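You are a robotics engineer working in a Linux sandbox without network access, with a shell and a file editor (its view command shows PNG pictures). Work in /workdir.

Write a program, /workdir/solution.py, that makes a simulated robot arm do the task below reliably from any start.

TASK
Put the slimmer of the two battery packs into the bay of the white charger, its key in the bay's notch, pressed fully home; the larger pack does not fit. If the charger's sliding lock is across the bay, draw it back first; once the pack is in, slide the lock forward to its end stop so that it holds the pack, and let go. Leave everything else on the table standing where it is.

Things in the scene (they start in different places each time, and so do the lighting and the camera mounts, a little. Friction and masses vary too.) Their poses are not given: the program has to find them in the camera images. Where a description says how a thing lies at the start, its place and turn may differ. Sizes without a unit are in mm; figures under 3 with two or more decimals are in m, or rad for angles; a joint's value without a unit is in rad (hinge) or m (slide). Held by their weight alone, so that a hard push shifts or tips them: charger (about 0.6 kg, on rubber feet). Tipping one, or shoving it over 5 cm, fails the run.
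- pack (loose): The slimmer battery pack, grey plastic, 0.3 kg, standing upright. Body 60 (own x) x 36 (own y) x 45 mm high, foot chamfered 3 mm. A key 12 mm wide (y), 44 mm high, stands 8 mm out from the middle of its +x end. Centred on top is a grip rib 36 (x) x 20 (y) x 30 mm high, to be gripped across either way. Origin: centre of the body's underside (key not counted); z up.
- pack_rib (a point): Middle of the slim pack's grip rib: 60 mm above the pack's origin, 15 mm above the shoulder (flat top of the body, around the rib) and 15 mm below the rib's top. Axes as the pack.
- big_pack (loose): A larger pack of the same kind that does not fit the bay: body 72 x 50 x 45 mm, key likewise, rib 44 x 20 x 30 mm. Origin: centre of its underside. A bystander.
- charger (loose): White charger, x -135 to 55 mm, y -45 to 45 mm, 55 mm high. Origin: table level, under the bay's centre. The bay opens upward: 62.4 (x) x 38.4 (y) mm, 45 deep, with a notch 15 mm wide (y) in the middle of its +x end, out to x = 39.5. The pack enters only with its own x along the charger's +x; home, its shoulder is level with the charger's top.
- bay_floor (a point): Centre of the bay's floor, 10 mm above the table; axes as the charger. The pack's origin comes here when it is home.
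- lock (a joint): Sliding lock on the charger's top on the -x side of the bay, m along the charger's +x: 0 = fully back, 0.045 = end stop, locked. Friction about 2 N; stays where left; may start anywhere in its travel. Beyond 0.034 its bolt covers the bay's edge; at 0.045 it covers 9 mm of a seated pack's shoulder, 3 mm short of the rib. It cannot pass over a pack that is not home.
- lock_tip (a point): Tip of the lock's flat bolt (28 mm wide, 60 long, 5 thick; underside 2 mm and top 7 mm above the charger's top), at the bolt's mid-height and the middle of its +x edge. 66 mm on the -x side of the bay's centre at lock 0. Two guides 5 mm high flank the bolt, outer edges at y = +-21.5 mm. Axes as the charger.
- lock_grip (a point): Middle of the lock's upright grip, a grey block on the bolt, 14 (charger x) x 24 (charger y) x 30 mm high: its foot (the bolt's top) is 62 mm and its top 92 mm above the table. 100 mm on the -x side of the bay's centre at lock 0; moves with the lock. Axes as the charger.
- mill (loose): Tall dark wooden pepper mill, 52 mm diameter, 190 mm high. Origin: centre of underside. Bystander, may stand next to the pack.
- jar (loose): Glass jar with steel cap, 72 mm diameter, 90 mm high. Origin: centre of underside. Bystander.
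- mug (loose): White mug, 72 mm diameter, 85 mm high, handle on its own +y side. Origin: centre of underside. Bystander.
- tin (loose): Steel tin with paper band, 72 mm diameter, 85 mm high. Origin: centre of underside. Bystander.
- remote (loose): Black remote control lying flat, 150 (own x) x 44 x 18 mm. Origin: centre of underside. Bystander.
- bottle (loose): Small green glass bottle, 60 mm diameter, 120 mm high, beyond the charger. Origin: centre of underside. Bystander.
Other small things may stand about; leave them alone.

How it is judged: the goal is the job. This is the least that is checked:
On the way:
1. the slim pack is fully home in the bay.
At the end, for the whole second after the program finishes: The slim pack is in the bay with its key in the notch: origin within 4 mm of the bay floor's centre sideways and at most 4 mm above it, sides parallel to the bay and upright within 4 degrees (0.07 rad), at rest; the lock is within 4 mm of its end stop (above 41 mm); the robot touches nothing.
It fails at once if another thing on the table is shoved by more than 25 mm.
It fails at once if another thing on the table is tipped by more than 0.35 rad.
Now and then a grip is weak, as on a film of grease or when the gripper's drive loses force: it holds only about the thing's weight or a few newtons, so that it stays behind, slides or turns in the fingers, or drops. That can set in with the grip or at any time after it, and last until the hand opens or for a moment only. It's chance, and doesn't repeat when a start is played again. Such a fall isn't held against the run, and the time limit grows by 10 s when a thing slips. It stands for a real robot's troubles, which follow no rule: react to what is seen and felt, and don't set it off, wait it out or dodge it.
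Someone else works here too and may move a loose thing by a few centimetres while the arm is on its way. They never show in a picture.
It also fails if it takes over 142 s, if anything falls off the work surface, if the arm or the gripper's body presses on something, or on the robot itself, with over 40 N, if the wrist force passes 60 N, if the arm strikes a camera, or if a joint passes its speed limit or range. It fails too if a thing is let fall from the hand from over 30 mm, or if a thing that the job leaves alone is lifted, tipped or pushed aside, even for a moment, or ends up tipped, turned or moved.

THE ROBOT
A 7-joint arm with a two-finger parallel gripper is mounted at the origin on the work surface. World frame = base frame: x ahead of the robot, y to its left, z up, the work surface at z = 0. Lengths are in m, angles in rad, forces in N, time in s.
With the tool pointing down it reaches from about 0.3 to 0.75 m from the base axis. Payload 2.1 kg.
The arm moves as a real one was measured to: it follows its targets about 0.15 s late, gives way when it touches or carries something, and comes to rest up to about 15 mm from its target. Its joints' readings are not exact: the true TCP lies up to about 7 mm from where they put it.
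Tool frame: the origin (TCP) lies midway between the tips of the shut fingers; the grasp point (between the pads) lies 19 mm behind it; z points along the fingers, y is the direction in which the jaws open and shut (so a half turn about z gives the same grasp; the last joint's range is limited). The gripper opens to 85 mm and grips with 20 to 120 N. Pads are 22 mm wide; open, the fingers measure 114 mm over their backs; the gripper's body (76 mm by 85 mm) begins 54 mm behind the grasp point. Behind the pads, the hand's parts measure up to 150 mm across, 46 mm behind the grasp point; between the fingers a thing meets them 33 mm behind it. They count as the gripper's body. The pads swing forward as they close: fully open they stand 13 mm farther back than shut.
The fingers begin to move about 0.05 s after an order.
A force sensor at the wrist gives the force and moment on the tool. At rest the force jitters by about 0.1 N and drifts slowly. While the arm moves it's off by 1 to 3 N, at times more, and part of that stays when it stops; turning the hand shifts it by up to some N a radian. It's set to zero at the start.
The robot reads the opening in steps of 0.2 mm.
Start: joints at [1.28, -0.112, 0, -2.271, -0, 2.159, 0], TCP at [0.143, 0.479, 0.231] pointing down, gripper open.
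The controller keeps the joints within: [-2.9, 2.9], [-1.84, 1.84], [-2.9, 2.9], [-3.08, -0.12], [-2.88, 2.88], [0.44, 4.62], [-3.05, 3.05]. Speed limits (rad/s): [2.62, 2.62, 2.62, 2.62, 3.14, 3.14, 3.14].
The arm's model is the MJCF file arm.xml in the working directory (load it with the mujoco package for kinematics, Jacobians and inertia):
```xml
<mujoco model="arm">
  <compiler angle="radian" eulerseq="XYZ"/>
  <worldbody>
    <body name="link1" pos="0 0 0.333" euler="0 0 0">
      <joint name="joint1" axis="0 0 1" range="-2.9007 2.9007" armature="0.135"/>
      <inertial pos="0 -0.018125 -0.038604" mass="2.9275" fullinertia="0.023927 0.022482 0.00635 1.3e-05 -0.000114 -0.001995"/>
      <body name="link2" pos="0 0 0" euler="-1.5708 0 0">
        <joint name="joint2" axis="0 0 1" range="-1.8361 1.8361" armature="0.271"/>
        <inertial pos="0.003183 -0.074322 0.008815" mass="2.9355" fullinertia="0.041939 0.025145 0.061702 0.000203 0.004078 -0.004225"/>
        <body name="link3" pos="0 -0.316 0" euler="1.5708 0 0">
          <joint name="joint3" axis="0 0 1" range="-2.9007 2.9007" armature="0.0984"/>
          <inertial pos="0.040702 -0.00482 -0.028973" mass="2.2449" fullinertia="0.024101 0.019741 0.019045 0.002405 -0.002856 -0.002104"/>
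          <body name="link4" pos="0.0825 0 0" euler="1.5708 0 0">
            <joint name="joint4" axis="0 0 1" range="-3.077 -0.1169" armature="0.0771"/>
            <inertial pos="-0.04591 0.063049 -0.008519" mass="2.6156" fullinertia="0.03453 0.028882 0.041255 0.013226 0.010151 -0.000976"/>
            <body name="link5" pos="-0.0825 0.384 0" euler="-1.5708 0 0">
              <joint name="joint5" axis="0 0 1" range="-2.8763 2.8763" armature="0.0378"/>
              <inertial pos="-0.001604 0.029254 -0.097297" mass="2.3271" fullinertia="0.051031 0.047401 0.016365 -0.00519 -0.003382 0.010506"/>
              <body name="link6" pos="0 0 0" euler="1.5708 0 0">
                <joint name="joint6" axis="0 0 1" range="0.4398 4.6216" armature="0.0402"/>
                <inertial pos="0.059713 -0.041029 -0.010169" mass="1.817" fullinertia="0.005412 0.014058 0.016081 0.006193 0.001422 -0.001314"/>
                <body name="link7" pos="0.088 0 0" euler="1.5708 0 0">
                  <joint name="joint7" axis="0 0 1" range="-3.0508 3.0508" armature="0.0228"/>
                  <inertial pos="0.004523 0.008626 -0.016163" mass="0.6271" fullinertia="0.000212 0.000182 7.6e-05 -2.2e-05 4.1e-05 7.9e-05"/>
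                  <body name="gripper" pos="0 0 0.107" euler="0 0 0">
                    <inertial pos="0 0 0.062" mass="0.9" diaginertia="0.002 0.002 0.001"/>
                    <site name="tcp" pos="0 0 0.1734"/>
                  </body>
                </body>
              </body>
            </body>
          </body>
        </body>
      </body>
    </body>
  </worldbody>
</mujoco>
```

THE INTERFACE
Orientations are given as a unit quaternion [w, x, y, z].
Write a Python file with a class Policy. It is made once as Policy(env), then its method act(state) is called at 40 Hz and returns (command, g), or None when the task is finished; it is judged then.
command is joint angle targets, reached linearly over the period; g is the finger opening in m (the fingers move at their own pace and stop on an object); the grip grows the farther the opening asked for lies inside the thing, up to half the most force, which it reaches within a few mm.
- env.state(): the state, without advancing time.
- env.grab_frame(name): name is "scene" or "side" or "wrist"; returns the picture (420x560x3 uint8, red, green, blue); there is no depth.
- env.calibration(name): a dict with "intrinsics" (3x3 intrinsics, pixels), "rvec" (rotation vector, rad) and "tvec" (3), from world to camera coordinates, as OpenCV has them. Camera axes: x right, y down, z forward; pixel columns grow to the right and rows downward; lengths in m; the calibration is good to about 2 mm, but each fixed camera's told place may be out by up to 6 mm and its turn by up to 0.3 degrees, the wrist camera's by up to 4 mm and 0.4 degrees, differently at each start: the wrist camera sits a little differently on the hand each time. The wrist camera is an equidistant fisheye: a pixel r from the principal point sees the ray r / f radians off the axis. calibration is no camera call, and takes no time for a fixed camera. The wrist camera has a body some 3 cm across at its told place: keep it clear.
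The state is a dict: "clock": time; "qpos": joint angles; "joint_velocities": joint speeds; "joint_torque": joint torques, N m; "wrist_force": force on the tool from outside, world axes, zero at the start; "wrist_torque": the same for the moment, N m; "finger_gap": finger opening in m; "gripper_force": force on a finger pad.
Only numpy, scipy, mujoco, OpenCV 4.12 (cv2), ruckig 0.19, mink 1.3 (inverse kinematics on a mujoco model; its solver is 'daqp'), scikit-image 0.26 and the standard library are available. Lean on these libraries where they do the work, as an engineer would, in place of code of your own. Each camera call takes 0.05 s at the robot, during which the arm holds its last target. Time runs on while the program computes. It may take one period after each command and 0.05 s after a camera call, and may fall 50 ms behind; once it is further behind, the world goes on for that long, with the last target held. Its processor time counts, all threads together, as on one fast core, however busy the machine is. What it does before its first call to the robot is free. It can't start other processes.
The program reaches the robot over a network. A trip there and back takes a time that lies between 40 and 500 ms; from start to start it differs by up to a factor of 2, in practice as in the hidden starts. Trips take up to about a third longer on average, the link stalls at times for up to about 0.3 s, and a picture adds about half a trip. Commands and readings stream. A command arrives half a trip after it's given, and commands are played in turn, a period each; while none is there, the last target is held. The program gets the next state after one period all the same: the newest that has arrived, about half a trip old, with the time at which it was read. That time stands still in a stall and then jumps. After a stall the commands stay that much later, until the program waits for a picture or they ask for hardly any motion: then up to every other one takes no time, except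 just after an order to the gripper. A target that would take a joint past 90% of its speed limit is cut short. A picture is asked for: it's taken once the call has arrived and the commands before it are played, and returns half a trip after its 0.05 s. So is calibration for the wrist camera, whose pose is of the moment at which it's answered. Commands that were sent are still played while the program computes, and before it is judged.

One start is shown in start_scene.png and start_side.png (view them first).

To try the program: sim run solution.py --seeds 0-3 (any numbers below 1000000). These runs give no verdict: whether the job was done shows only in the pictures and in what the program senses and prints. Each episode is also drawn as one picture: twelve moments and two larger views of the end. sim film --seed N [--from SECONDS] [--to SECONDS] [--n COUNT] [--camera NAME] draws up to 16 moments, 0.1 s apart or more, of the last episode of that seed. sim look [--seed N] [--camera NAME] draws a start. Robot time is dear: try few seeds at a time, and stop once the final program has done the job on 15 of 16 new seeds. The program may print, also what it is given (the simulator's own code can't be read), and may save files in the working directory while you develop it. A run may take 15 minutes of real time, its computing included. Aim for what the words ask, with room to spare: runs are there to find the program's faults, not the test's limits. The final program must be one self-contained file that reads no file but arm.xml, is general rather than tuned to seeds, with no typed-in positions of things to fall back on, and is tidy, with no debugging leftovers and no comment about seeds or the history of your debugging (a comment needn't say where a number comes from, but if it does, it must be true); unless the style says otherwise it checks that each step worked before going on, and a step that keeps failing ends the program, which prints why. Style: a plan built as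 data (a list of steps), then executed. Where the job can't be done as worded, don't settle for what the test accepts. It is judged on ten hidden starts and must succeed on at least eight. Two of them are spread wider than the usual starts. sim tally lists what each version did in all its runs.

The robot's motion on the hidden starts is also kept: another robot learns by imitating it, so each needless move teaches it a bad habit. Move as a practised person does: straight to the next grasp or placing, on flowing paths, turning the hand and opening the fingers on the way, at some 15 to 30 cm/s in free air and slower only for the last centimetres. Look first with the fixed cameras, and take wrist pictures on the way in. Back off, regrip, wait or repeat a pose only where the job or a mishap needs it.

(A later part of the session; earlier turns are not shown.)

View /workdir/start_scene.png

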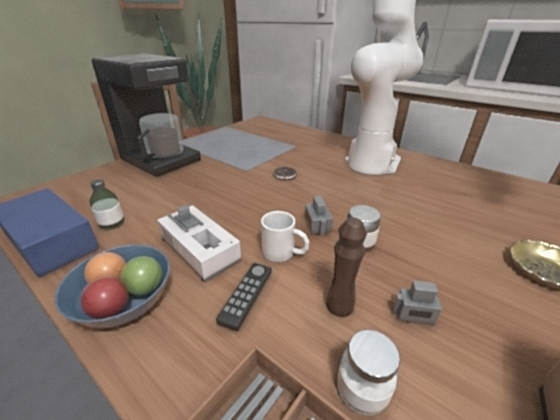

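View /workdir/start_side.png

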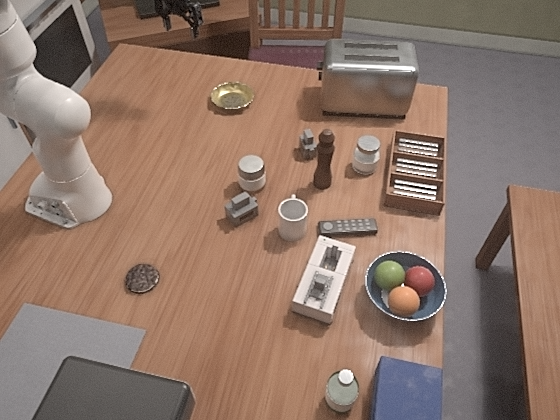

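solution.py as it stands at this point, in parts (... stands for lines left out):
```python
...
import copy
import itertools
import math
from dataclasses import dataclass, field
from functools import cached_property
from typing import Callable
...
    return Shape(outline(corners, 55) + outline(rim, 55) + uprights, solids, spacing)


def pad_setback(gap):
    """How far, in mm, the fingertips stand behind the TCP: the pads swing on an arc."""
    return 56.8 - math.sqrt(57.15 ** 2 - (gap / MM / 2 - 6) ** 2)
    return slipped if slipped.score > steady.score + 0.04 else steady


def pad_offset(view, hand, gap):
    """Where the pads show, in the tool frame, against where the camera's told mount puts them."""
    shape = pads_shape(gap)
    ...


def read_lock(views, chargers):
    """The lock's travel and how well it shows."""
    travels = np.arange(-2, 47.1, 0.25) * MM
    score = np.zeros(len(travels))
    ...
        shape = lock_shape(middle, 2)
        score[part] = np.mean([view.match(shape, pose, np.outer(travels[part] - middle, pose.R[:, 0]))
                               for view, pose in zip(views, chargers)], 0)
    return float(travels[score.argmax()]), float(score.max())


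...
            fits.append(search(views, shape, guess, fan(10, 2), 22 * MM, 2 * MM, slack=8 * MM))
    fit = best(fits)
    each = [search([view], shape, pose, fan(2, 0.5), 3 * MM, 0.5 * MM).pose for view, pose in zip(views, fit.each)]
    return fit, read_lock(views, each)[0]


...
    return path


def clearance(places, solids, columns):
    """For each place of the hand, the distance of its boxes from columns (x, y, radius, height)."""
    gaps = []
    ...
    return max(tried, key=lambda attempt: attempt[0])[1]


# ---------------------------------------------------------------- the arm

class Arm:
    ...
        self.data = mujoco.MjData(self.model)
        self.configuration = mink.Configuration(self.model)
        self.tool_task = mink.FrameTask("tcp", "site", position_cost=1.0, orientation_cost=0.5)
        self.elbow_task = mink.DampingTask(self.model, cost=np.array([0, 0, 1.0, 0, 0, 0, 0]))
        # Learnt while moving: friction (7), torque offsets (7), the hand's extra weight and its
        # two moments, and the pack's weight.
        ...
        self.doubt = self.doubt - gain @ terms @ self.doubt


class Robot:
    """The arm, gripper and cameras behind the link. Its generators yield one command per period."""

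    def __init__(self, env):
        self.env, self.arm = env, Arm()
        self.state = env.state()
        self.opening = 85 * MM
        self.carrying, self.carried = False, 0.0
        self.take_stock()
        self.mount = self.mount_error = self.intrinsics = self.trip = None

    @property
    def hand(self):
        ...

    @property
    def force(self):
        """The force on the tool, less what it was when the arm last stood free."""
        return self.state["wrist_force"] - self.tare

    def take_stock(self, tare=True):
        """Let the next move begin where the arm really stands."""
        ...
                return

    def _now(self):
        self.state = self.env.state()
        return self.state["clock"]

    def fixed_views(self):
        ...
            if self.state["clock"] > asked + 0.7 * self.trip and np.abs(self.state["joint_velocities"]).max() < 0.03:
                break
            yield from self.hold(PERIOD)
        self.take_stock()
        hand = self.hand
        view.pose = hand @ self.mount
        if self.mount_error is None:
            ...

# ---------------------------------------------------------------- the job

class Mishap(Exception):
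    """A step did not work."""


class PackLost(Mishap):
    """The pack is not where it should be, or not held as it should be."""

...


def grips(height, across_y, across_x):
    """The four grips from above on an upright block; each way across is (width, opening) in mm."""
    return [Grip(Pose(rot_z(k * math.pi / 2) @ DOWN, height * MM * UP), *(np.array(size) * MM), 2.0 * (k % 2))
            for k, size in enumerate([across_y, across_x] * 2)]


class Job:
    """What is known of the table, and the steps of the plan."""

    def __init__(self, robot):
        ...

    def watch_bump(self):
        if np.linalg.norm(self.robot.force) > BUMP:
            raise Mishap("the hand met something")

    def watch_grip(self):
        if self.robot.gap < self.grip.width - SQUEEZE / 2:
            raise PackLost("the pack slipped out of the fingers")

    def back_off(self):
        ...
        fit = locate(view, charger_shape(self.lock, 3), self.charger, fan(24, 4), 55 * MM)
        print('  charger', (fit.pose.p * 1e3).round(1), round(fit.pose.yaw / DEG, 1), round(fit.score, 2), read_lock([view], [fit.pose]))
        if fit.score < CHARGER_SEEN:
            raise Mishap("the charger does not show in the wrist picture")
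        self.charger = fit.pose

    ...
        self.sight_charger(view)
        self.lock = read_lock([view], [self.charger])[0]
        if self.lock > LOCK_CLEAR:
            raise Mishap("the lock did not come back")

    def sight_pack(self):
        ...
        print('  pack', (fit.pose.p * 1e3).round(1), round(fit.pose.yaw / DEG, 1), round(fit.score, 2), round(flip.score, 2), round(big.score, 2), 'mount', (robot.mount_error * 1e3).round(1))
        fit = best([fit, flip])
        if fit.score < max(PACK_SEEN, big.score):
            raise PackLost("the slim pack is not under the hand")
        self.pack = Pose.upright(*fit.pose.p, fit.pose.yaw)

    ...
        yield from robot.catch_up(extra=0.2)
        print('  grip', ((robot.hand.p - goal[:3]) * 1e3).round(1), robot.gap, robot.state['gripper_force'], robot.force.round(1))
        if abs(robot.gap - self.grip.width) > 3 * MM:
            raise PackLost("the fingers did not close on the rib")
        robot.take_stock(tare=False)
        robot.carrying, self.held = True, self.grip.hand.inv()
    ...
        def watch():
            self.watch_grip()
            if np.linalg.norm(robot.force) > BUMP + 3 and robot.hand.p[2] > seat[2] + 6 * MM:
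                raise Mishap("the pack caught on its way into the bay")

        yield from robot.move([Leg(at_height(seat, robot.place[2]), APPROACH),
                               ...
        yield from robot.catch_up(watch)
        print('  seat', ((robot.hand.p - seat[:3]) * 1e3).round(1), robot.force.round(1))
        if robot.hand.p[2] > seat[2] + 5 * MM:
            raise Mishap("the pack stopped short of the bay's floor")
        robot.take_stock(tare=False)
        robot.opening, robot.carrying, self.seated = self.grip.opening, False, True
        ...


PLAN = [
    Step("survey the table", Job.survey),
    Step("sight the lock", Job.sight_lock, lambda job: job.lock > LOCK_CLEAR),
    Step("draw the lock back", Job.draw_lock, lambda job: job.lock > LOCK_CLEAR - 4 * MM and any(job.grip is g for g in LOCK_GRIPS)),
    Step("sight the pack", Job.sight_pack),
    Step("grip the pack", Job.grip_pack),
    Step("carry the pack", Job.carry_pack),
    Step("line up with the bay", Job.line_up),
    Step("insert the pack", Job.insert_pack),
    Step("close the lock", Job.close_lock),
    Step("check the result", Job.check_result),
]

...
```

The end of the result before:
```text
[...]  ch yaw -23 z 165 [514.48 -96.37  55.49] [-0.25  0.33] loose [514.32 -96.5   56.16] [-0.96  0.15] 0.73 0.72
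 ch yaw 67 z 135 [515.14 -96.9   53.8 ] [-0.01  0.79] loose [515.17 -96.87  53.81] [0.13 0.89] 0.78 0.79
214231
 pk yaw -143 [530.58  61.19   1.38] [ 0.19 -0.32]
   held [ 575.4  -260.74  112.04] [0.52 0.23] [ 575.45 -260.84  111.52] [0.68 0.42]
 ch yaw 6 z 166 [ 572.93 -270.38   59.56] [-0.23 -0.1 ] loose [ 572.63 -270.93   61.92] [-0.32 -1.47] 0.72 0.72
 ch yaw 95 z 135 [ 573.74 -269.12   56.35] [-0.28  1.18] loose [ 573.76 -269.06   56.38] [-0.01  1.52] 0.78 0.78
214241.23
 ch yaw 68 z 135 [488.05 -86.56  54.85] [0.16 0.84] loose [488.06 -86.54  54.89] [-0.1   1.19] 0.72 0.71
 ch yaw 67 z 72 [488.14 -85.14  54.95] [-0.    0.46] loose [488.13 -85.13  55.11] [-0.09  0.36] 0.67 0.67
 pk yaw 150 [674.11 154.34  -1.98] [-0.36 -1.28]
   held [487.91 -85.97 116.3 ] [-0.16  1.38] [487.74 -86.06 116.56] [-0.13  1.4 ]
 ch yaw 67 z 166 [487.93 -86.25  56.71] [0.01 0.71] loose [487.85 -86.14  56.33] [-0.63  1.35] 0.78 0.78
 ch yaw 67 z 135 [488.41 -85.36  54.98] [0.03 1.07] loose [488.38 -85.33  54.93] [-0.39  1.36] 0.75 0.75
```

```bash
cd /workdir; python - <<'E'
s=open('dev/p1.py').read()
s=s.replace('''def pad_setback''','''CHARGER_WALLS = np.array([box(-135, -31.7, -45, 45, 0, 55), box(40, 55, -45, 45, 0, 55),
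                          box(-135, 55, -45, -19.7, 0, 55), box(-135, 55, 19.7, 45, 0, 55),
                          box(31.7, 55, -45, -8, 0, 55), box(31.7, 55, 8, 45, 0, 55)])


def pad_setback''')
s=s.replace('''def pad_offset(''','''def locate_dropped(view, spot, charger):
    """Find the pack near a spot: standing or lying on the table or the charger, or askew in the bay."""
    small, shape, middle = view.halved, PACK.thinned(), 30 * MM * UP

    def centred(R, x, y, z):
        return Pose(R, np.array([x, y, z]) - R @ middle)

    rests = [([0, 0, 0], 30), ([1, 0, 0], 18), ([-1, 0, 0], 18), ([0, -1, 0], 30), ([0, 1, 0], 38)]
    by_charger = np.linalg.norm(spot[:2] - charger.p[:2]) < 0.1
    fits = []
    for (axis, height), floor in itertools.product(rests, (0, 55) if by_charger else (0,)):
        centres = [charger.p] if floor else spot + shift_grid(60 * MM, 120 * MM / 2)[::2]
        for centre in centres:
            guess = centred(rot(np.array(axis) * math.pi / 2), *centre[:2], (height + floor) * MM)
            fits.append(search([small], shape, guess, fan(174, 12), 45 * MM, 3 * MM))
    if by_charger:
        for tilt, height in itertools.product(shift_grid(36 * DEG, 12 * DEG), (40, 55, 70, 85)):
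            guess = centred(charger.R @ rot(tilt), *charger.p[:2], height * MM)
            fits.append(search([small], shape, guess, fan(12, 12), 24 * MM, 2 * MM))
    fits.sort(key=lambda fit: -fit.score)
    loose, settled = spread(10, 8), []
    for fit in fits[:12]:
        pose = small.fit(shape, fit.pose, fit.pose, loose).pose
        settled.append(view.fit(PACK, pose, pose, loose))
    return best(settled)


def pad_offset(''')
open('dev/p1.py','w').write(s)

s=open('dev/p2.py').read()
a=s.index('def clearance');b=s.index('# ---------------------------------------------------------------- the arm')
s=s[:a]+'''def corners(boxes):
    return np.array([corner for low_high in boxes for corner in itertools.product(*low_high.T)])


def clearance(places, solids, balls):
    """For each place of the hand, the distance of its boxes from balls (x, y, z, radius)."""
    gaps = []
    for place in places:
        centres = pose_at(place).inv()(balls[:, :3])[:, None]
        outside = np.maximum(np.maximum(solids[:, 0] - centres, centres - solids[:, 1]), 0)
        gaps.append((np.linalg.norm(outside, axis=2) - balls[:, 3:]).min())
    return np.array(gaps)


def route(start, goal, solids, mill):
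    """The shortest legs to the goal that pass over the low things, and around or over the mill."""
    hang = max(-(corners(solids) @ pose_at(place).R[2]).min() for place in (start, (start + goal) / 2, goal))
    low, high = SAFE_HEIGHT + hang, MILL_HEIGHT + 40 * MM + hang
    sideways = np.r_[np.cross(UP, goal[:3] - start[:3]), 0, 0, 0]
    sideways /= np.linalg.norm(sideways) + 1e-9
    options = []
    for first, last, bow in itertools.product((low, high), (low, high), (0, 0.04, -0.04, 0.08, -0.08, 0.14, -0.14)):
        a, b = (place if place[2] > z - 5 * MM else at_height(place, z) for place, z in ((start, first), (goal, last)))
        points = np.array([start, a, *([(a + b) / 2 + bow * sideways] if bow else []), b, goal])
        if not bow or 0.3 < np.linalg.norm(points[2, :2]) < 0.75:
            options.append((np.linalg.norm(np.diff(points[:, :3], axis=0), axis=1).sum() + 0.3 * abs(bow), points))
    wanted = min(35 * MM, *(clearance([start, goal], solids, mill) - 2 * MM))
    tried = []
    for _, points in sorted(options, key=lambda option: option[0]):
        legs = [Leg(point, TRAVEL) for point in points[1:]]
        tried.append((clearance(blend(start, legs)[::3], solids, mill).min(), legs))
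        if tried[-1][0] >= wanted:
            break
    return max(tried, key=lambda attempt: attempt[0])[1]


'''+s[b:]
s=s.replace("cost=np.array([0, 0, 1.0, 0, 0, 0, 0])","cost=np.array([2, 2, 200, 2, 2, 2, 2]) * 1e-3")
s=s.replace('''        self.state = env.state()
        self.opening''','''        self.forces = deque(maxlen=5)
        self.observe(env.state())
        self.opening''')
s=s.replace('''        return self.state["wrist_force"] - self.tare
''','''        return np.median(self.forces, 0) - self.tare

    def observe(self, state):
        self.state = state
        self.forces.append(state["wrist_force"])
''').replace('"""The force on the tool, less what','"""The force on the tool without its brief knocks, less what')
s=s.replace("        self.state = self.env.state()\n","        self.observe(self.env.state())\n")
s=s.replace("        self.take_stock()\n        hand = self.hand","        self.take_stock()\n        self.forces.extend([self.tare] * self.forces.maxlen)\n        hand = self.hand")
s=s.replace("class Robot:",'''class Mishap(Exception):
    """A step did not work."""


class Robot:''')
open('dev/p2.py','w').write(s)
s=open('dev/p1.py').read().replace("from dataclasses import dataclass, field","from collections import Counter, deque\nfrom dataclasses import dataclass")
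open('dev/p1.py','w').write(s)
E
cat > dev/p3.py <<'E'


# ---------------------------------------------------------------- the job

@dataclass
class Grip:
    hand: Pose  # in the thing's frame
    width: float
    opening: float
    bother: float = 0.0  # against other grips, in radians of turning the hand


def top_grips(height, across_y, across_x):
    """The four grips from above on an upright block; each way across is (width, opening) in mm."""
    return [Grip(Pose(rot_z(k * math.pi / 2) @ DOWN, height * MM * UP), *(np.array(size) * MM), 2.0 * (k % 2))
            for k, size in enumerate([across_y, across_x] * 2)]


def slanted_grips(pack):
    """The two grips on a fallen pack's rib that lean as far one way now as the other way once it stands."""
    skyward = pack.R[2] * [1, 1, 0]
    k = np.abs(skyward).argmax()
    side = np.sign(skyward[k]) * np.eye(3)[k]
    along, like = -(side + UP) / math.sqrt(2), PACK_GRIPS[k]
    return [Grip(Pose(np.c_[np.cross(jaws, along), jaws, along], 57 * MM * UP - 2 * MM * side), like.width, like.opening)
            for jaws in (np.cross(side, UP), np.cross(UP, side))]


PACK_GRIPS = top_grips(52, (20, 46), (36, 58))
LOCK_GRIPS = top_grips(71, (24, 46), (14, 30))
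SQUEEZE = 8 * MM
STAND_OFF = Pose.upright(0, 0, -70 * MM)  # from a grip back to where its picture is taken
HOME = Pose.upright(0, 0, 10 * MM)  # the seated pack in the charger's frame
BAY_DEPTH = 45 * MM
LOCK_BACK, LOCK_CLEAR, LOCK_SHUT = 8 * MM, 31.5 * MM, 42.5 * MM
PACK_SEEN, CHARGER_SEEN = 0.3, 0.4  # least scores of a believable fit
BUMP, JAM, WEAK_GRIP = 9.0, 12.0, 15.0  # N


class Job:
    """What is known of the table, and the steps of the plan."""

    def __init__(self, robot):
        self.robot = robot
        self.charger = self.lock = self.mill = self.heights = None
        self.pack = self.stand = self.grip = self.held = None  # stand: the free place that the pack came from
        self.lookouts = []  # where to look for the pack if it is not where it should be
        self.lost = self.regrip = self.over_bay = self.seated = False
        self.jams = 0

    @property
    def loose(self):
        return not (self.robot.carrying or self.seated)

    @property
    def fallen(self):
        return self.loose and self.pack.tilt > 55 * DEG

    @property
    def lock_in_the_way(self):
        return self.loose and self.lock > LOCK_CLEAR

    # ---- choosing grips and ways

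    def lock_pose(self, travel):
        return self.charger @ Pose.upright(travel - 100 * MM, 0, 0)

    def cost(self, places, grip):
        """What it costs to take the hand through places: turning, and standing close to other things."""
        solids = hand_solids(grip.opening)
        cost = grip.bother + np.abs(np.diff([self.robot.place[5]] + [place[5] for place in places])).sum()
        for place in places:
            cost += 100 * (not reachable(place)) + 0.3 * max(0.0, 28 - clearance([place], solids, self.mill)[0] / MM)
            near = (np.linalg.norm(GRID - place[:2], axis=2) < 0.11 + 0.1 * np.linalg.norm(place[3:5])) & (self.heights > 40 * MM)
            if near.any():
                tops = np.c_[GRID[near], self.heights[near] - CELL, np.full(near.sum(), 2 * CELL)]
                cost += 0.25 * max(0.0, 14 - clearance([place], solids, tops)[0] / MM)
        return cost

    def choose(self, grips, stations):
        """The best grip with which to take a thing through the stations."""
        return min(grips, key=lambda grip: self.cost([place_of(station @ grip.hand) for station in stations], grip))

    def choose_pack_grip(self):
        if self.fallen:
            self.grip = self.choose(slanted_grips(self.pack), [self.pack])
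        else:
            self.grip = self.choose(PACK_GRIPS, [self.pack, self.charger @ HOME])
        self.robot.opening = self.grip.opening

    def way_to(self, goal):
        solids = hand_solids(self.robot.opening)
        if self.robot.carrying:
            pack = self.held(corners(PACK.solids) - [0, 0, 3 * MM])
            solids = np.array([*solids, [pack.min(0), pack.max(0)]])
        return route(self.robot.place, goal, solids, self.mill)

    def way_down(self, hand):
        """From the stand-off at which a picture was taken, across to the right place and in along the fingers."""
        back = max(-hand.inv()(self.robot.place[:3])[2], 40 * MM)
        across = self.way_to(place_of(hand @ Pose.upright(0, 0, -back)))
        return across + [Leg(place_of(hand), APPROACH, lead=back - 45 * MM)]

    # ---- watching and looking

    def watch_bump(self):
        if np.linalg.norm(self.robot.force) > BUMP:
            raise Mishap("the hand met something")

    def watch_hold(self):
        """If the fingers close on nothing, note where the pack may have got to."""
        robot = self.robot
        if robot.gap > self.grip.width - SQUEEZE / 2:
            return
        robot.carrying = self.regrip = self.over_bay = False
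        pack = robot.hand @ self.held
        if np.linalg.norm(pack.p - self.pack.p) > 45 * MM:
            self.lose_pack(pack.p + 0.2 * (robot.place[:3] - robot.hand.p))
        raise Mishap("the pack slipped out of the fingers")

    def lose_pack(self, spot):
        ahead = 80 * MM * self.robot.hand.R[:, 0]
        self.lost, self.lookouts = True, [spot, spot + ahead, spot - ahead]

    def sight_charger(self, view):
        fit = locate(view, charger_shape(self.lock, 3), self.charger, fan(24, 4), 55 * MM)
        print('  charger', (fit.pose.p * 1e3).round(1), round(fit.pose.yaw / DEG, 1), (fit.pose.R[:2, 2] / DEG).round(1), round(fit.score, 2), np.round(read_lock([view], [fit.pose]), 4))  # DEV
        if fit.score < CHARGER_SEEN:
            raise Mishap("the charger does not show in the wrist picture")
        self.charger = fit.pose

    def sight_charger_and_lock(self):
        view = yield from self.robot.wrist_view()
        self.sight_charger(view)
        self.lock = read_lock([view], [self.charger])
        return view

    def is_home(self, pack):
        off = (self.charger @ HOME).inv() @ pack
        return np.abs(off.p[:2]).max() < 4 * MM and off.p[2] < 6 * MM and max(off.tilt, abs(off.yaw)) < 6 * DEG

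    # ---- steps

    def survey(self):
        robot = self.robot
        views = robot.fixed_views()
        if robot.mount is None:
            robot.read_mount()
        charger, self.lock = find_charger(views)
        if charger.score < CHARGER_SEEN:
            raise Mishap("no charger in the fixed cameras' pictures")
        self.charger, mill = charger.pose, find_mill(views)
        self.mill = np.array([[*mill, z, MILL_RADIUS] for z in np.linspace(20 * MM, MILL_HEIGHT - 20 * MM, 11)])
        self.pack, *others = [fit.pose for fit in find_packs(views, self.charger)]
        self.stand, self.lookouts = self.pack, [pose.p for pose in (self.pack, *others)]
        self.heights = height_map(views, mill)
        self.heights[within(self.charger, -150, 70, -57, 57) | within(self.pack, -42, 46, -32, 32)] = 0
        print('  survey', self.charger.p.round(3), round(self.charger.yaw / DEG), 'lock', self.lock, 'pack', self.pack.p.round(3), round(self.pack.yaw / DEG), 'mill', mill, 'trip', self.robot.trip)  # DEV
        yield from ()

    def search_for_pack(self):
        robot = self.robot
        if not self.lookouts:
            raise Mishap("there is nowhere left to look for the pack")
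        spot = self.lookouts.pop(0)
        goal = place_of(Pose(rot_z(robot.place[5]) @ DOWN, np.r_[spot[:2], 175 * MM]))
        robot.opening = 85 * MM
        if clearance([goal], hand_solids(robot.opening), self.mill)[0] < 25 * MM:
            goal[2] = MILL_HEIGHT + 30 * MM
        yield from robot.move(self.way_to(goal), free=True)
        view = yield from robot.wrist_view()
        if np.linalg.norm(spot[:2] - self.charger.p[:2]) < 0.1:
            self.sight_charger(view)
        view.covers.append((self.charger, CHARGER_WALLS))
        fit = locate_dropped(view, spot, self.charger)
        print('  found', (fit.pose.p * 1e3).round(1), fit.pose.R[2].round(2), round(fit.pose.yaw / DEG), round(fit.score, 2))  # DEV
        if fit.score < PACK_SEEN:
            raise Mishap("the pack is not here")
        self.pack, self.lost, self.seated = fit.pose, False, self.is_home(fit.pose)

    def sight_lock(self):
        self.grip = self.choose(LOCK_GRIPS, [self.lock_pose(self.lock), self.lock_pose(LOCK_BACK)])
        self.robot.opening = self.grip.opening
        goal = place_of(self.lock_pose(self.lock) @ self.grip.hand @ STAND_OFF)
        yield from self.robot.move(self.way_to(goal), free=True)
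        yield from self.sight_charger_and_lock()

    def slide_lock(self, travel):
        """Close the fingers on the lock, slide it and let go."""
        robot = self.robot
        robot.opening = self.grip.width - SQUEEZE
        yield from robot.hold(0.2)
        yield from robot.move([Leg(place_of(self.lock_pose(travel) @ self.grip.hand), SLIDE)])
        robot.opening = self.grip.opening
        yield from robot.hold(0.125)
        self.lock = min(travel, LOCK_STOP)

    def draw_lock(self):
        yield from self.robot.move(self.way_down(self.lock_pose(self.lock) @ self.grip.hand), self.watch_bump)
        yield from self.slide_lock(LOCK_BACK)
        yield from self.sight_charger_and_lock()
        if self.lock > LOCK_CLEAR:
            raise Mishap("the lock did not come back")

    def sight_pack(self):
        robot = self.robot
        self.choose_pack_grip()
        yield from robot.move(self.way_to(place_of(self.pack @ self.grip.hand @ STAND_OFF)), free=True)
        view = yield from robot.wrist_view()
        if self.pack.tilt < 5 * DEG and abs(self.pack.p[2]) < 8 * MM:
            fit = locate(view, PACK, Pose.upright(*self.pack.p[:2], 0, self.pack.yaw), fan(175, 10), 55 * MM)
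            fit = best([fit, locate(view, PACK, fit.pose, [math.pi], 10 * MM)])
            rival = locate(view, BIG_PACK, fit.pose, [0, math.pi], 15 * MM).score
        else:
            view.covers.append((self.charger, CHARGER_WALLS))
            fit, rival = locate(view, PACK, self.pack, fan(8, 4), 20 * MM, spread(6, 3)), 0
        print('  pack', (fit.pose.p * 1e3).round(1), round(fit.pose.yaw / DEG, 1), (fit.pose.R[:2, 2] / DEG).round(1), round(fit.score, 2), round(rival, 2), 'mount', (robot.mount_error * 1e3).round(1))  # DEV
        if fit.score < max(PACK_SEEN, rival):
            self.lost, self.lookouts = True, self.lookouts or [self.pack.p]
            raise Mishap("the slim pack is not under the hand")
        self.pack = fit.pose

    def grip_pack(self):
        robot, fallen = self.robot, self.fallen
        self.choose_pack_grip()
        yield from robot.move(self.way_down(self.pack @ self.grip.hand), self.watch_bump)
        for _ in range(2):
            robot.opening = self.grip.width - SQUEEZE
            yield from robot.catch_up(extra=0.2)
            print('  grip', (robot.hand.inv()((self.pack @ self.grip.hand).p) * 1e3).round(1), robot.gap, round(robot.state['gripper_force']), robot.force.round(1), 'clear', clearance([robot.place], hand_solids(self.grip.opening), self.mill).round(3))  # DEV
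            if abs(robot.gap - self.grip.width) > 3 * MM:
                raise Mishap("the fingers did not close on the rib")
            if robot.state["gripper_force"] > WEAK_GRIP:
                robot.take_stock(tare=False)
                robot.carrying, self.held, self.regrip = True, self.grip.hand.inv(), fallen
                if self.pack.p[2] < 8 * MM and self.pack.tilt < 5 * DEG:
                    self.stand = self.pack
                return
            robot.opening = self.grip.opening
            yield from robot.hold(0.3)
        raise Mishap("the grip stays weak")

    def set_pack_down(self):
        """Stand the pack where it came from, to take it afresh."""
        robot = self.robot
        stands = [Pose.upright(*self.stand.p, self.stand.yaw + turn) for turn in np.arange(0, 360, 30) * DEG]
        if self.pack.tilt < 55 * DEG:
            stands = stands[:1]
        stand = min(stands, key=lambda pose: self.cost([place_of(pose @ self.held.inv())], self.grip))
        hand = stand @ self.held.inv()
        goal = place_of(hand)
        if np.linalg.norm(robot.place[:2] - goal[:2]) > 15 * MM:
            yield from robot.move(self.way_to(at_height(goal, goal[2] + SAFE_HEIGHT)), self.watch_hold, free=True)
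        yield from robot.catch_up(self.watch_hold)
        robot.take_stock()
        legs = [Leg(at_height(goal, min(goal[2] + 25 * MM, robot.place[2])), APPROACH), Leg(at_height(goal, goal[2] - 3 * MM), INSERT)]
        yield from robot.move(legs, self.watch_hold)
        yield from robot.hold(0.15)
        robot.opening, robot.carrying = self.grip.opening, False
        self.pack, self.regrip, self.over_bay = stand, False, False
        yield from robot.hold(0.2)
        yield from robot.move([Leg(place_of(hand @ STAND_OFF), APPROACH)])

    def carry_pack(self):
        robot = self.robot

        def watch():
            self.watch_hold()
            if robot.state["gripper_force"] < WEAK_GRIP and np.linalg.norm(robot.place[:2] - self.stand.p[:2]) < 15 * MM:
                self.regrip = True
                raise Mishap("the grip went weak")

        goal = place_of(self.charger @ Pose.upright(0, 0, SAFE_HEIGHT) @ self.held.inv())
        yield from robot.move(self.way_to(goal), watch, free=True)
        self.over_bay = True

    def line_up(self):
        view = yield from self.robot.wrist_view()
        self.watch_hold()
        hand = self.robot.hand
        fit = locate_held(view, hand, self.held)
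        d = (hand @ self.held).inv() @ fit.pose; print('  held', (d.p * 1e3).round(1), Rotation.from_matrix(d.R).as_rotvec(degrees=True).round(1), round(fit.score, 2))  # DEV
        if fit.score < PACK_SEEN:
            self.regrip = True
            raise Mishap("the pack does not sit in the fingers as it should")
        self.held = hand.inv() @ fit.pose
        view.covers.append((fit.pose, PACK.solids))
        self.sight_charger(view)

    def insert_pack(self):
        robot = self.robot
        seat = place_of(self.charger @ HOME @ self.held.inv())

        def watch():
            self.watch_hold()
            if np.linalg.norm(robot.force) > JAM and robot.hand.p[2] > seat[2] + 6 * MM:
                raise Mishap("the pack caught on its way into the bay")

        try:
            yield from robot.move([Leg(at_height(seat, robot.place[2]), APPROACH),
                                   Leg(at_height(seat, seat[2] + BAY_DEPTH + 8 * MM), APPROACH, lead=12 * MM),
                                   Leg(at_height(seat, seat[2] - 10 * MM), INSERT)], watch)
            yield from robot.catch_up(watch)
            print('  seat', ((robot.hand.p - seat[:3]) * 1e3).round(1), robot.force.round(1))  # DEV
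            if robot.hand.p[2] > seat[2] + 6 * MM:
                raise Mishap("the pack stopped short of the bay's floor")
        except Mishap:
            self.jams += 1
            if robot.carrying and self.jams % 2 == 0:  # the lock may be the cause: free the hand and look at it
                self.regrip, self.lock = True, LOCK_STOP
            raise
        robot.take_stock(tare=False)
        robot.opening, robot.carrying = self.grip.opening, False
        self.pack, self.over_bay, self.seated = self.charger @ HOME, False, True
        yield from robot.hold(0.15)

    def close_lock(self):
        robot = self.robot
        self.grip = self.choose(LOCK_GRIPS, [self.lock_pose(self.lock), self.lock_pose(LOCK_STOP)])
        goal = place_of(self.lock_pose(self.lock) @ self.grip.hand)
        straddling = self.grip.bother == 0 and np.abs(goal[3:] - robot.place[3:]).max() < 0.2 and robot.place[2] < goal[2]
        if straddling:  # the open fingers can pass along both sides of the rib and the lock's grip
            way = [Leg(at_height(robot.place, goal[2]), APPROACH), Leg(goal, APPROACH, lead=8 * MM)]
        else:
            way = self.way_to(at_height(goal, SAFE_HEIGHT)) + [Leg(goal, APPROACH, lead=12 * MM)]
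        robot.opening = max(robot.opening, self.grip.opening)
        yield from robot.move(way, opening=self.grip.opening)
        yield from self.slide_lock(LOCK_STOP + 6.5 * MM)  # the arm gives way by the excess

    def check_result(self):
        robot = self.robot
        yield from robot.move([Leg(place_of(pose_at(robot.place) @ STAND_OFF), TRAVEL)])
        view = yield from self.sight_charger_and_lock()
        view.covers += [(self.charger, CHARGER_WALLS), (self.charger, lock_shape(self.lock, 30).solids)]
        fit = locate(view, PACK, self.charger @ HOME, [0], 2.5 * MM, spread(2, 1))
        print('  seated', (self.charger.inv()(fit.pose.p) * 1e3).round(1), round(fit.score, 2))  # DEV
        if fit.score < PACK_SEEN or not self.is_home(fit.pose):
            self.seated = False
            self.lose_pack(self.charger.p)
            raise Mishap("the pack is not home")
        if self.lock < LOCK_SHUT:
            raise Mishap("the lock is not at its end stop")

    def get_clear(self):
        """After a mishap: free the fingers unless they hold the pack, and rise from whatever they met."""
        robot = self.robot
        if robot.carrying:
            lowest = (pose_at(robot.place) @ self.held).p[2]
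            rise = max(0.0, 80 * MM - lowest) if self.over_bay else 0.0
        else:
            robot.opening = self.grip.opening if self.grip else robot.opening
            rise = max(0.0, SAFE_HEIGHT - robot.place[2])
        yield from robot.move([Leg(at_height(robot.place, robot.place[2] + rise), APPROACH)])


# ---------------------------------------------------------------- the plan

@dataclass
class Step:
    name: str
    run: Callable
    needed: Callable


# After a mishap the plan is run again from the top; each step is skipped unless it is needed.
PLAN = [
    Step("survey the table", Job.survey, lambda job: job.charger is None),
    Step("search for the pack", Job.search_for_pack, lambda job: job.lost),
    Step("sight the fallen pack", Job.sight_pack, lambda job: job.fallen),
    Step("grip the fallen pack", Job.grip_pack, lambda job: job.fallen),
    Step("set the pack down", Job.set_pack_down, lambda job: job.regrip),
    Step("sight the lock", Job.sight_lock, lambda job: job.lock_in_the_way),
    Step("draw the lock back", Job.draw_lock, lambda job: job.lock_in_the_way),
    Step("sight the pack", Job.sight_pack, lambda job: job.loose),
    Step("grip the pack", Job.grip_pack, lambda job: job.loose),
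    Step("carry the pack to the bay", Job.carry_pack, lambda job: not (job.seated or job.over_bay)),
    Step("line the pack up", Job.line_up, lambda job: not job.seated),
    Step("press the pack home", Job.insert_pack, lambda job: not job.seated),
    Step("close the lock", Job.close_lock, lambda job: job.lock < LOCK_SHUT),
    Step("check the result", Job.check_result, lambda job: True),
]
TRIES = 4


class Policy:
    def __init__(self, env):
        self.robot = Robot(env)
        self.job = Job(self.robot)
        self.commands = self.execute(PLAN)

    def say(self, text):
        print(f"{self.robot.state['clock']:5.1f} s  {text}")

    def execute(self, plan):
        failures = Counter()
        while True:
            try:
                for step in plan:
                    if step.needed(self.job):
                        self.say(step.name)
                        yield from step.run(self.job)
                self.say("done: the pack is home and locked")
                return
            except Mishap as mishap:
                self.say(f"mishap: {mishap}")
                failures[step.name] += 1
                yield from self.job.get_clear()
                if failures[step.name] >= TRIES:
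                    self.say(f"giving up: '{step.name}' failed {TRIES} times, last because {mishap}")
                    return

    def act(self, state):
        self.robot.observe(state)
        return next(self.commands, None)
E
python - <<'E'
s=open('/workdir/dev/p1.py').read()
s=s.replace('''    """The lock's travel and how well it shows."""''','''    """The lock's travel, given the charger's pose in each view."""''').replace("return float(travels[score.argmax()]), float(score.max())","return float(travels[score.argmax()])").replace("read_lock(views, each)[0]","read_lock(views, each)")
open('/workdir/dev/p1.py','w').write(s)
s=open('/workdir/dev/p3.py').read()
s=s.replace('''        robot.opening = max(robot.opening, self.grip.opening)
        yield from robot.move(way, opening=self.grip.opening)
''','''
        def shape_fingers():
            if robot.place[2] > 95 * MM:  # above the rib
                robot.opening = self.grip.opening

        yield from robot.move(way, shape_fingers)
''')
open('/workdir/dev/p3.py','w').write(s)
E
cat > dev/build.sh <<'E'
cd /workdir; cat dev/p1.py dev/p2.py dev/p3.py dev/logtail.py > dev/logged.py; cat dev/p1.py dev/p2.py dev/p3.py | grep -v '# DEV$' > solution.py
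cat dev/logged.py dev/droptail.py > dev/dropper.py 2>/dev/null
E
sh dev/build.sh;  sim run dev/logged.py --seeds 5-12 | grep -v drawn
```

```text
seed 5: ran (18.94 s, 0.67 s of it while the program computed)
  peaks (forces smoothed over 0.04 s; joint_speed as a share of its limit): {'wrist_N': 10.35, 'joint_speed': 0.5}
  printed:
      0.0 s  survey the table
      survey [ 0.575 -0.213  0.   ] 80 lock 0.0315 pack [ 0.568 -0.024  0.   ] -139 mill [0.385 0.17 ] trip 0.5099999999999999
      1.4 s  sight the pack
      pack [571.2 -30.3  -3.1] -138.2 [-0.2  1. ] 0.49 0.27 mount [-1.5 -1.7 -0.8]
      5.9 s  grip the pack
      grip [0.1 0.1 0.5] 0.019032 59 [-0.3  0.4 -0. ] clear [0.176]
      7.6 s  carry the pack to the bay
     10.0 s  line the pack up
      held [-0.5 -0.4  2. ] [-0.2  0.1  0.2] 0.51
      charger [ 576.6 -216.4    2.5] 77.6 [0.  0.4] 0.7 0.016
     10.7 s  press the pack home
      seat [ 0.6  2.  -2.5] [-1.3  2.2  7.3]
     13.9 s  close the lock
     15.8 s  check the result
      charger [ 577.3 -215.2    1.1] 77.5 [-0.1  0.6] 0.81 0.0452
      seated [ 1.5  0.9 13. ] 0.52
     17.4 s  done: the pack is home and locked
    LOG 214486.65 [0.67, 1.23, 0.76, 0.93, 0.82, 0.92, 0.49, 0.26, -0.21, 0.0, -0.18, 0.03, -0.04, -0.02, 2.67, -0.16, 0.02, 2.75]
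seed 6: ran (18.99 s, 0.64 s of it while the program computed)
  peaks (forces smoothed over 0.04 s; joint_speed as a share of its limit): {'wrist_N': 12.43, 'joint_speed': 0.37}
  printed:
      0.0 s  survey the table
      survey [ 0.448 -0.15   0.   ] 84 lock 0.016 pack [0.364 0.388 0.   ] 109 mill [0.49 0.02] trip 0.5387500000000001
      1.8 s  sight the pack
      pack [367.  386.   -2.5] 101.1 [-0.7  0. ] 0.48 0.29 mount [ 1.1 -1.9 -6. ]
      4.4 s  grip the pack
      grip [-0.   0.5  0.5] 0.019032 59 [-0.1 -0.3 -0.2] clear [0.263]
      6.4 s  carry the pack to the bay
      9.5 s  line the pack up
      held [1.  0.  0.1] [-0.2  1.2  0.4] 0.53
      charger [ 446.  -160.2    1. ] 83.2 [-0.1  0.5] 0.8 0.0158
     10.3 s  press the pack home
      seat [ 0.2  2.3 -2.4] [-2.5  2.4 10. ]
     13.5 s  close the lock
     15.7 s  check the result
      charger [ 4.461e+02 -1.590e+02 -4.000e-01] 83.1 [-0.   0.8] 0.78 0.0452
      seated [-1.   2.1 10.5] 0.51
     17.4 s  done: the pack is home and locked
    LOG 214488.17 [0.71, 1.03, 0.76, 0.85, 0.8, 0.9, 0.49, 0.11, -0.17, 0.0, -0.24, 0.0, 0.01, -0.01, 2.75, -0.18, 0.01, 2.73]
seed 7: ran (19.39 s, 0.57 s of it while the program computed)
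  peaks (forces smoothed over 0.04 s; joint_speed as a share of its limit): {'wrist_N': 7.81, 'joint_speed': 0.29}
  printed:
      0.0 s  survey the table
      survey [ 0.656 -0.163  0.   ] 76 lock 0.00725 pack [0.459 0.323 0.   ] 56 mill [0.57  0.095] trip 0.557955
      1.7 s  sight the pack
      pack [4.655e+02 3.167e+02 1.000e-01] 56.8 [-0.   0.6] 0.47 0.26 mount [ 1.2  0.6 -3.6]
      4.7 s  grip the pack
      grip [0.1 0.4 0.6] 0.018876 60 [ 0.4  0.6 -0.9] clear [0.152]
      6.5 s  carry the pack to the bay
      9.7 s  line the pack up
      held [ 0.1  0.1 -0.3] [-0.2 -0.1 -0.2] 0.49
      charger [ 660.  -175.4    3.1] 74.5 [0.3 0.7] 0.81 0.0062
     10.6 s  press the pack home
      seat [ 0.2  0.6 -1.5] [-1.1  1.   5.2]
     13.8 s  close the lock
     16.2 s  check the result
      charger [ 660.3 -174.9    1.2] 74.2 [0.3 1.2] 0.79 0.0455
      seated [-0.7  1.3 12.1] 0.53
     17.8 s  done: the pack is home and locked
    LOG 214489.61 [0.67, 1.41, 0.76, 0.92, 0.8, 0.93, 0.49, 0.27, -0.34, 0.0, -0.28, 0.0, -0.0, -0.0, 2.99, -0.2, 0.03, 2.21]
seed 8: ran (19.08 s, 0.62 s of it while the program computed)
  peaks (forces smoothed over 0.04 s; joint_speed as a share of its limit): {'wrist_N': 10.51, 'joint_speed': 0.72}; upsets: ['pack was moved 16 mm at 4.5 s']
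  printed:
      0.0 s  survey the table
      survey [ 0.577 -0.223  0.   ] 108 lock 0.03125 pack [0.46  0.083 0.   ] -41 mill [0.575 0.28 ] trip 0.5770449999999999
      1.8 s  sight the pack
      pack [472.1  95.8  -1.7] -42.3 [-0.5  0.2] 0.51 0.27 mount [ 2.1  0.6 -3.4]
      5.5 s  grip the pack
      grip [-0.4 -0.5  0.6] 0.019032 59 [0.2 0.  1.4] clear [0.114]
      7.3 s  carry the pack to the bay
      9.8 s  line the pack up
      held [-2.5  0.3  0.2] [-0.  -0.3  0. ] 0.61
      charger [ 578.3 -229.6    2.2] 106.6 [-0.1  0.5] 0.79 0.0338
     10.7 s  press the pack home
      seat [ 0.5  1.1 -2.1] [-1.   2.   4.2]
     13.9 s  close the lock
     15.8 s  check the result
      charger [ 5.770e+02 -2.283e+02  2.000e-01] 106.1 [-0.2  0.9] 0.77 0.045
      seated [-1.2  2.3 10.5] 0.5
     17.5 s  done: the pack is home and locked
    LOG 214488.52 [0.68, 1.11, 0.76, 0.94, 0.8, 0.9, 0.47, 0.15, -0.18, 0.0, -0.19, 0.0, -0.04, -0.02, 2.78, -0.16, 0.04, 3.66]
seed 9: ran (17.17 s, 0.63 s of it while the program computed)
  peaks (forces smoothed over 0.04 s; joint_speed as a share of its limit): {'wrist_N': 11.19, 'joint_speed': 0.39}; upsets: ['pack was moved 22 mm at 3.2 s']
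  printed:
      0.0 s  survey the table
      survey [ 0.52  -0.148  0.   ] 108 lock 0.0175 pack [0.444 0.266 0.   ] -101 mill [0.575 0.03 ] trip 0.42375
      1.2 s  sight the pack
      pack [433.9 247.8  -2.1] -102.7 [-0.1  0.6] 0.41 0.26 mount [ 1.5 -2.3 -2.6]
      4.0 s  grip the pack
      grip [0.1 0.5 0.3] 0.019032 59 [-0.2 -0.1  0.9] clear [0.162]
      5.8 s  carry the pack to the bay
      8.4 s  line the pack up
      held [-1.1 -0.1  2.2] [-0.   0.   0.2] 0.48
      charger [ 523.  -157.     2.4] 106.1 [-0.1  0.3] 0.71 0.0052
      9.0 s  press the pack home
      seat [ 0.3  1.2 -1.7] [-2.5  2.1  8.3]
     12.1 s  close the lock
     14.3 s  check the result
      charger [ 522.5 -156.2    1.4] 105.7 [-0.1  0.3] 0.79 0.0433
      seated [-2.1  1.  11.5] 0.54
     15.7 s  done: the pack is home and locked
    LOG 214516.43 [0.68, 1.14, 0.76, 0.89, 0.83, 0.94, 0.47, 0.2, -0.2, 0.0, -0.2, 0.04, -0.04, -0.03, 2.74, -0.16, 0.03, 3.04]
seed 10: ran (18.89 s, 0.56 s of it while the program computed)
  peaks (forces smoothed over 0.04 s; joint_speed as a share of its limit): {'wrist_N': 8.35, 'joint_speed': 0.61}
  printed:
      0.0 s  survey the table
      survey [ 0.664 -0.218  0.   ] 72 lock 0.01425 pack [0.475 0.249 0.   ] 150 mill [0.565 0.145] trip 0.48124999999999996
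      1.2 s  sight the pack
      pack [482.7 237.1   0.7] 149.7 [-0.8  0.1] 0.52 0.28 mount [ 3.6  2.  -0.6]
      4.1 s  grip the pack
      grip [0.1 0.4 0.6] 0.034788 61 [ 0.  -0.3  0.4] clear [0.025]
      5.8 s  carry the pack to the bay
      8.9 s  line the pack up
      held [-0.2 -0.4 -0.3] [ 1.5  0.2 -0.4] 0.46
      charger [ 665.9 -234.4    3.6] 70.3 [-0.3  0.4] 0.65 0.0165
      9.5 s  press the pack home
      seat [ 1.4  2.2 -1.1] [-1.2  2.4  8.4]
     12.7 s  close the lock
     15.9 s  check the result
      charger [ 6.680e+02 -2.341e+02  4.000e-01] 69.4 [-0.2  1.1] 0.77 0.045
      seated [-0.5 -0.4 10.7] 0.51
     17.4 s  done: the pack is home and locked
    LOG 214520.07 [0.68, 1.18, 0.76, 0.86, 0.82, 0.94, 0.49, 0.21, -0.22, 0.0, -0.18, 0.03, -0.02, -0.02, 2.59, -0.17, 0.02, 2.15]
seed 11: ran (18.06 s, 0.58 s of it while the program computed)
  peaks (forces smoothed over 0.04 s; joint_speed as a share of its limit): {'wrist_N': 10.37, 'joint_speed': 0.41}
  printed:
      0.0 s  survey the table
      survey [ 0.484 -0.225  0.   ] 64 lock 0.01 pack [0.428 0.355 0.   ] -83 mill [0.615 0.01 ] trip 0.500455
      1.3 s  sight the pack
      pack [434.1 351.6   0.6] -82.1 [-0.8 -0.1] 0.49 0.27 mount [ 4.3 -1.8 -1.3]
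      3.9 s  grip the pack
      grip [-0.2  0.5  1. ] 0.018876 60 [-0.4  0.3  0.5] clear [0.265]
      5.7 s  carry the pack to the bay
      8.8 s  line the pack up
      held [-1.   0.1  0.4] [ 0.  -0.3  0.1] 0.5
      charger [ 485.8 -230.6    2.1] 63.3 [0.2 0.4] 0.72 0.0038
      9.5 s  press the pack home
      seat [0.9 1.5 0.1] [-2.2  3.4 10.8]
     12.7 s  close the lock
     15.0 s  check the result
      charger [ 486.8 -229.7    0.6] 63.2 [0.2 0.7] 0.81 0.0455
      seated [ 0.5 -1.1 12.3] 0.59
     16.5 s  done: the pack is home and locked
    LOG 214518.82 [0.67, 1.13, 0.76, 0.9, 0.83, 0.93, 0.48, 0.25, -0.13, 0.0, -0.27, 0.04, -0.05, -0.04, 2.78, -0.16, 0.04, 2.03]
seed 12: ran (17.94 s, 0.8 s of it while the program computed)
  peaks (forces smoothed over 0.04 s; joint_speed as a share of its limit): {'wrist_N': 8.51, 'joint_speed': 0.36}
  printed:
      0.0 s  survey the table
      survey [ 0.635 -0.176  0.   ] 74 lock 0.0265 pack [0.476 0.313 0.   ] 101 mill [0.57 0.07] trip 0.4045449999999999
      1.2 s  sight the pack
      pack [484.  308.5  -1.7] 96.5 [-0.1  0.6] 0.45 0.31 mount [-0.  -0.4 -4.8]
      4.4 s  grip the pack
      grip [0.1 0.5 0.5] 0.019032 60 [ 0.2 -0.3 -0.8] clear [0.131]
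      6.1 s  carry the pack to the bay
      9.3 s  line the pack up
      held [ 1.8 -0.   0.3] [-0.   0.1 -0.2] 0.56
      charger [ 638.6 -188.7    3.2] 71.7 [0.  0.4] 0.81 0.0268
      9.9 s  press the pack home
      seat [ 1.   1.7 -3.3] [-1.7  2.4  7.2]
     13.0 s  close the lock
     15.0 s  check the result
      charger [ 6.399e+02 -1.873e+02  5.000e-01] 71.3 [0.2 1.1] 0.79 0.0445
      seated [-1.8 -0.6 12.5] 0.52
     16.4 s  done: the pack is home and locked
    LOG 214520.09 [0.69, 1.19, 0.76, 0.86, 0.8, 0.94, 0.49, 0.19, -0.2, 0.0, -0.2, 0.0, -0.01, -0.01, 2.68, -0.18, 0.03, 2.75]
8 run
```

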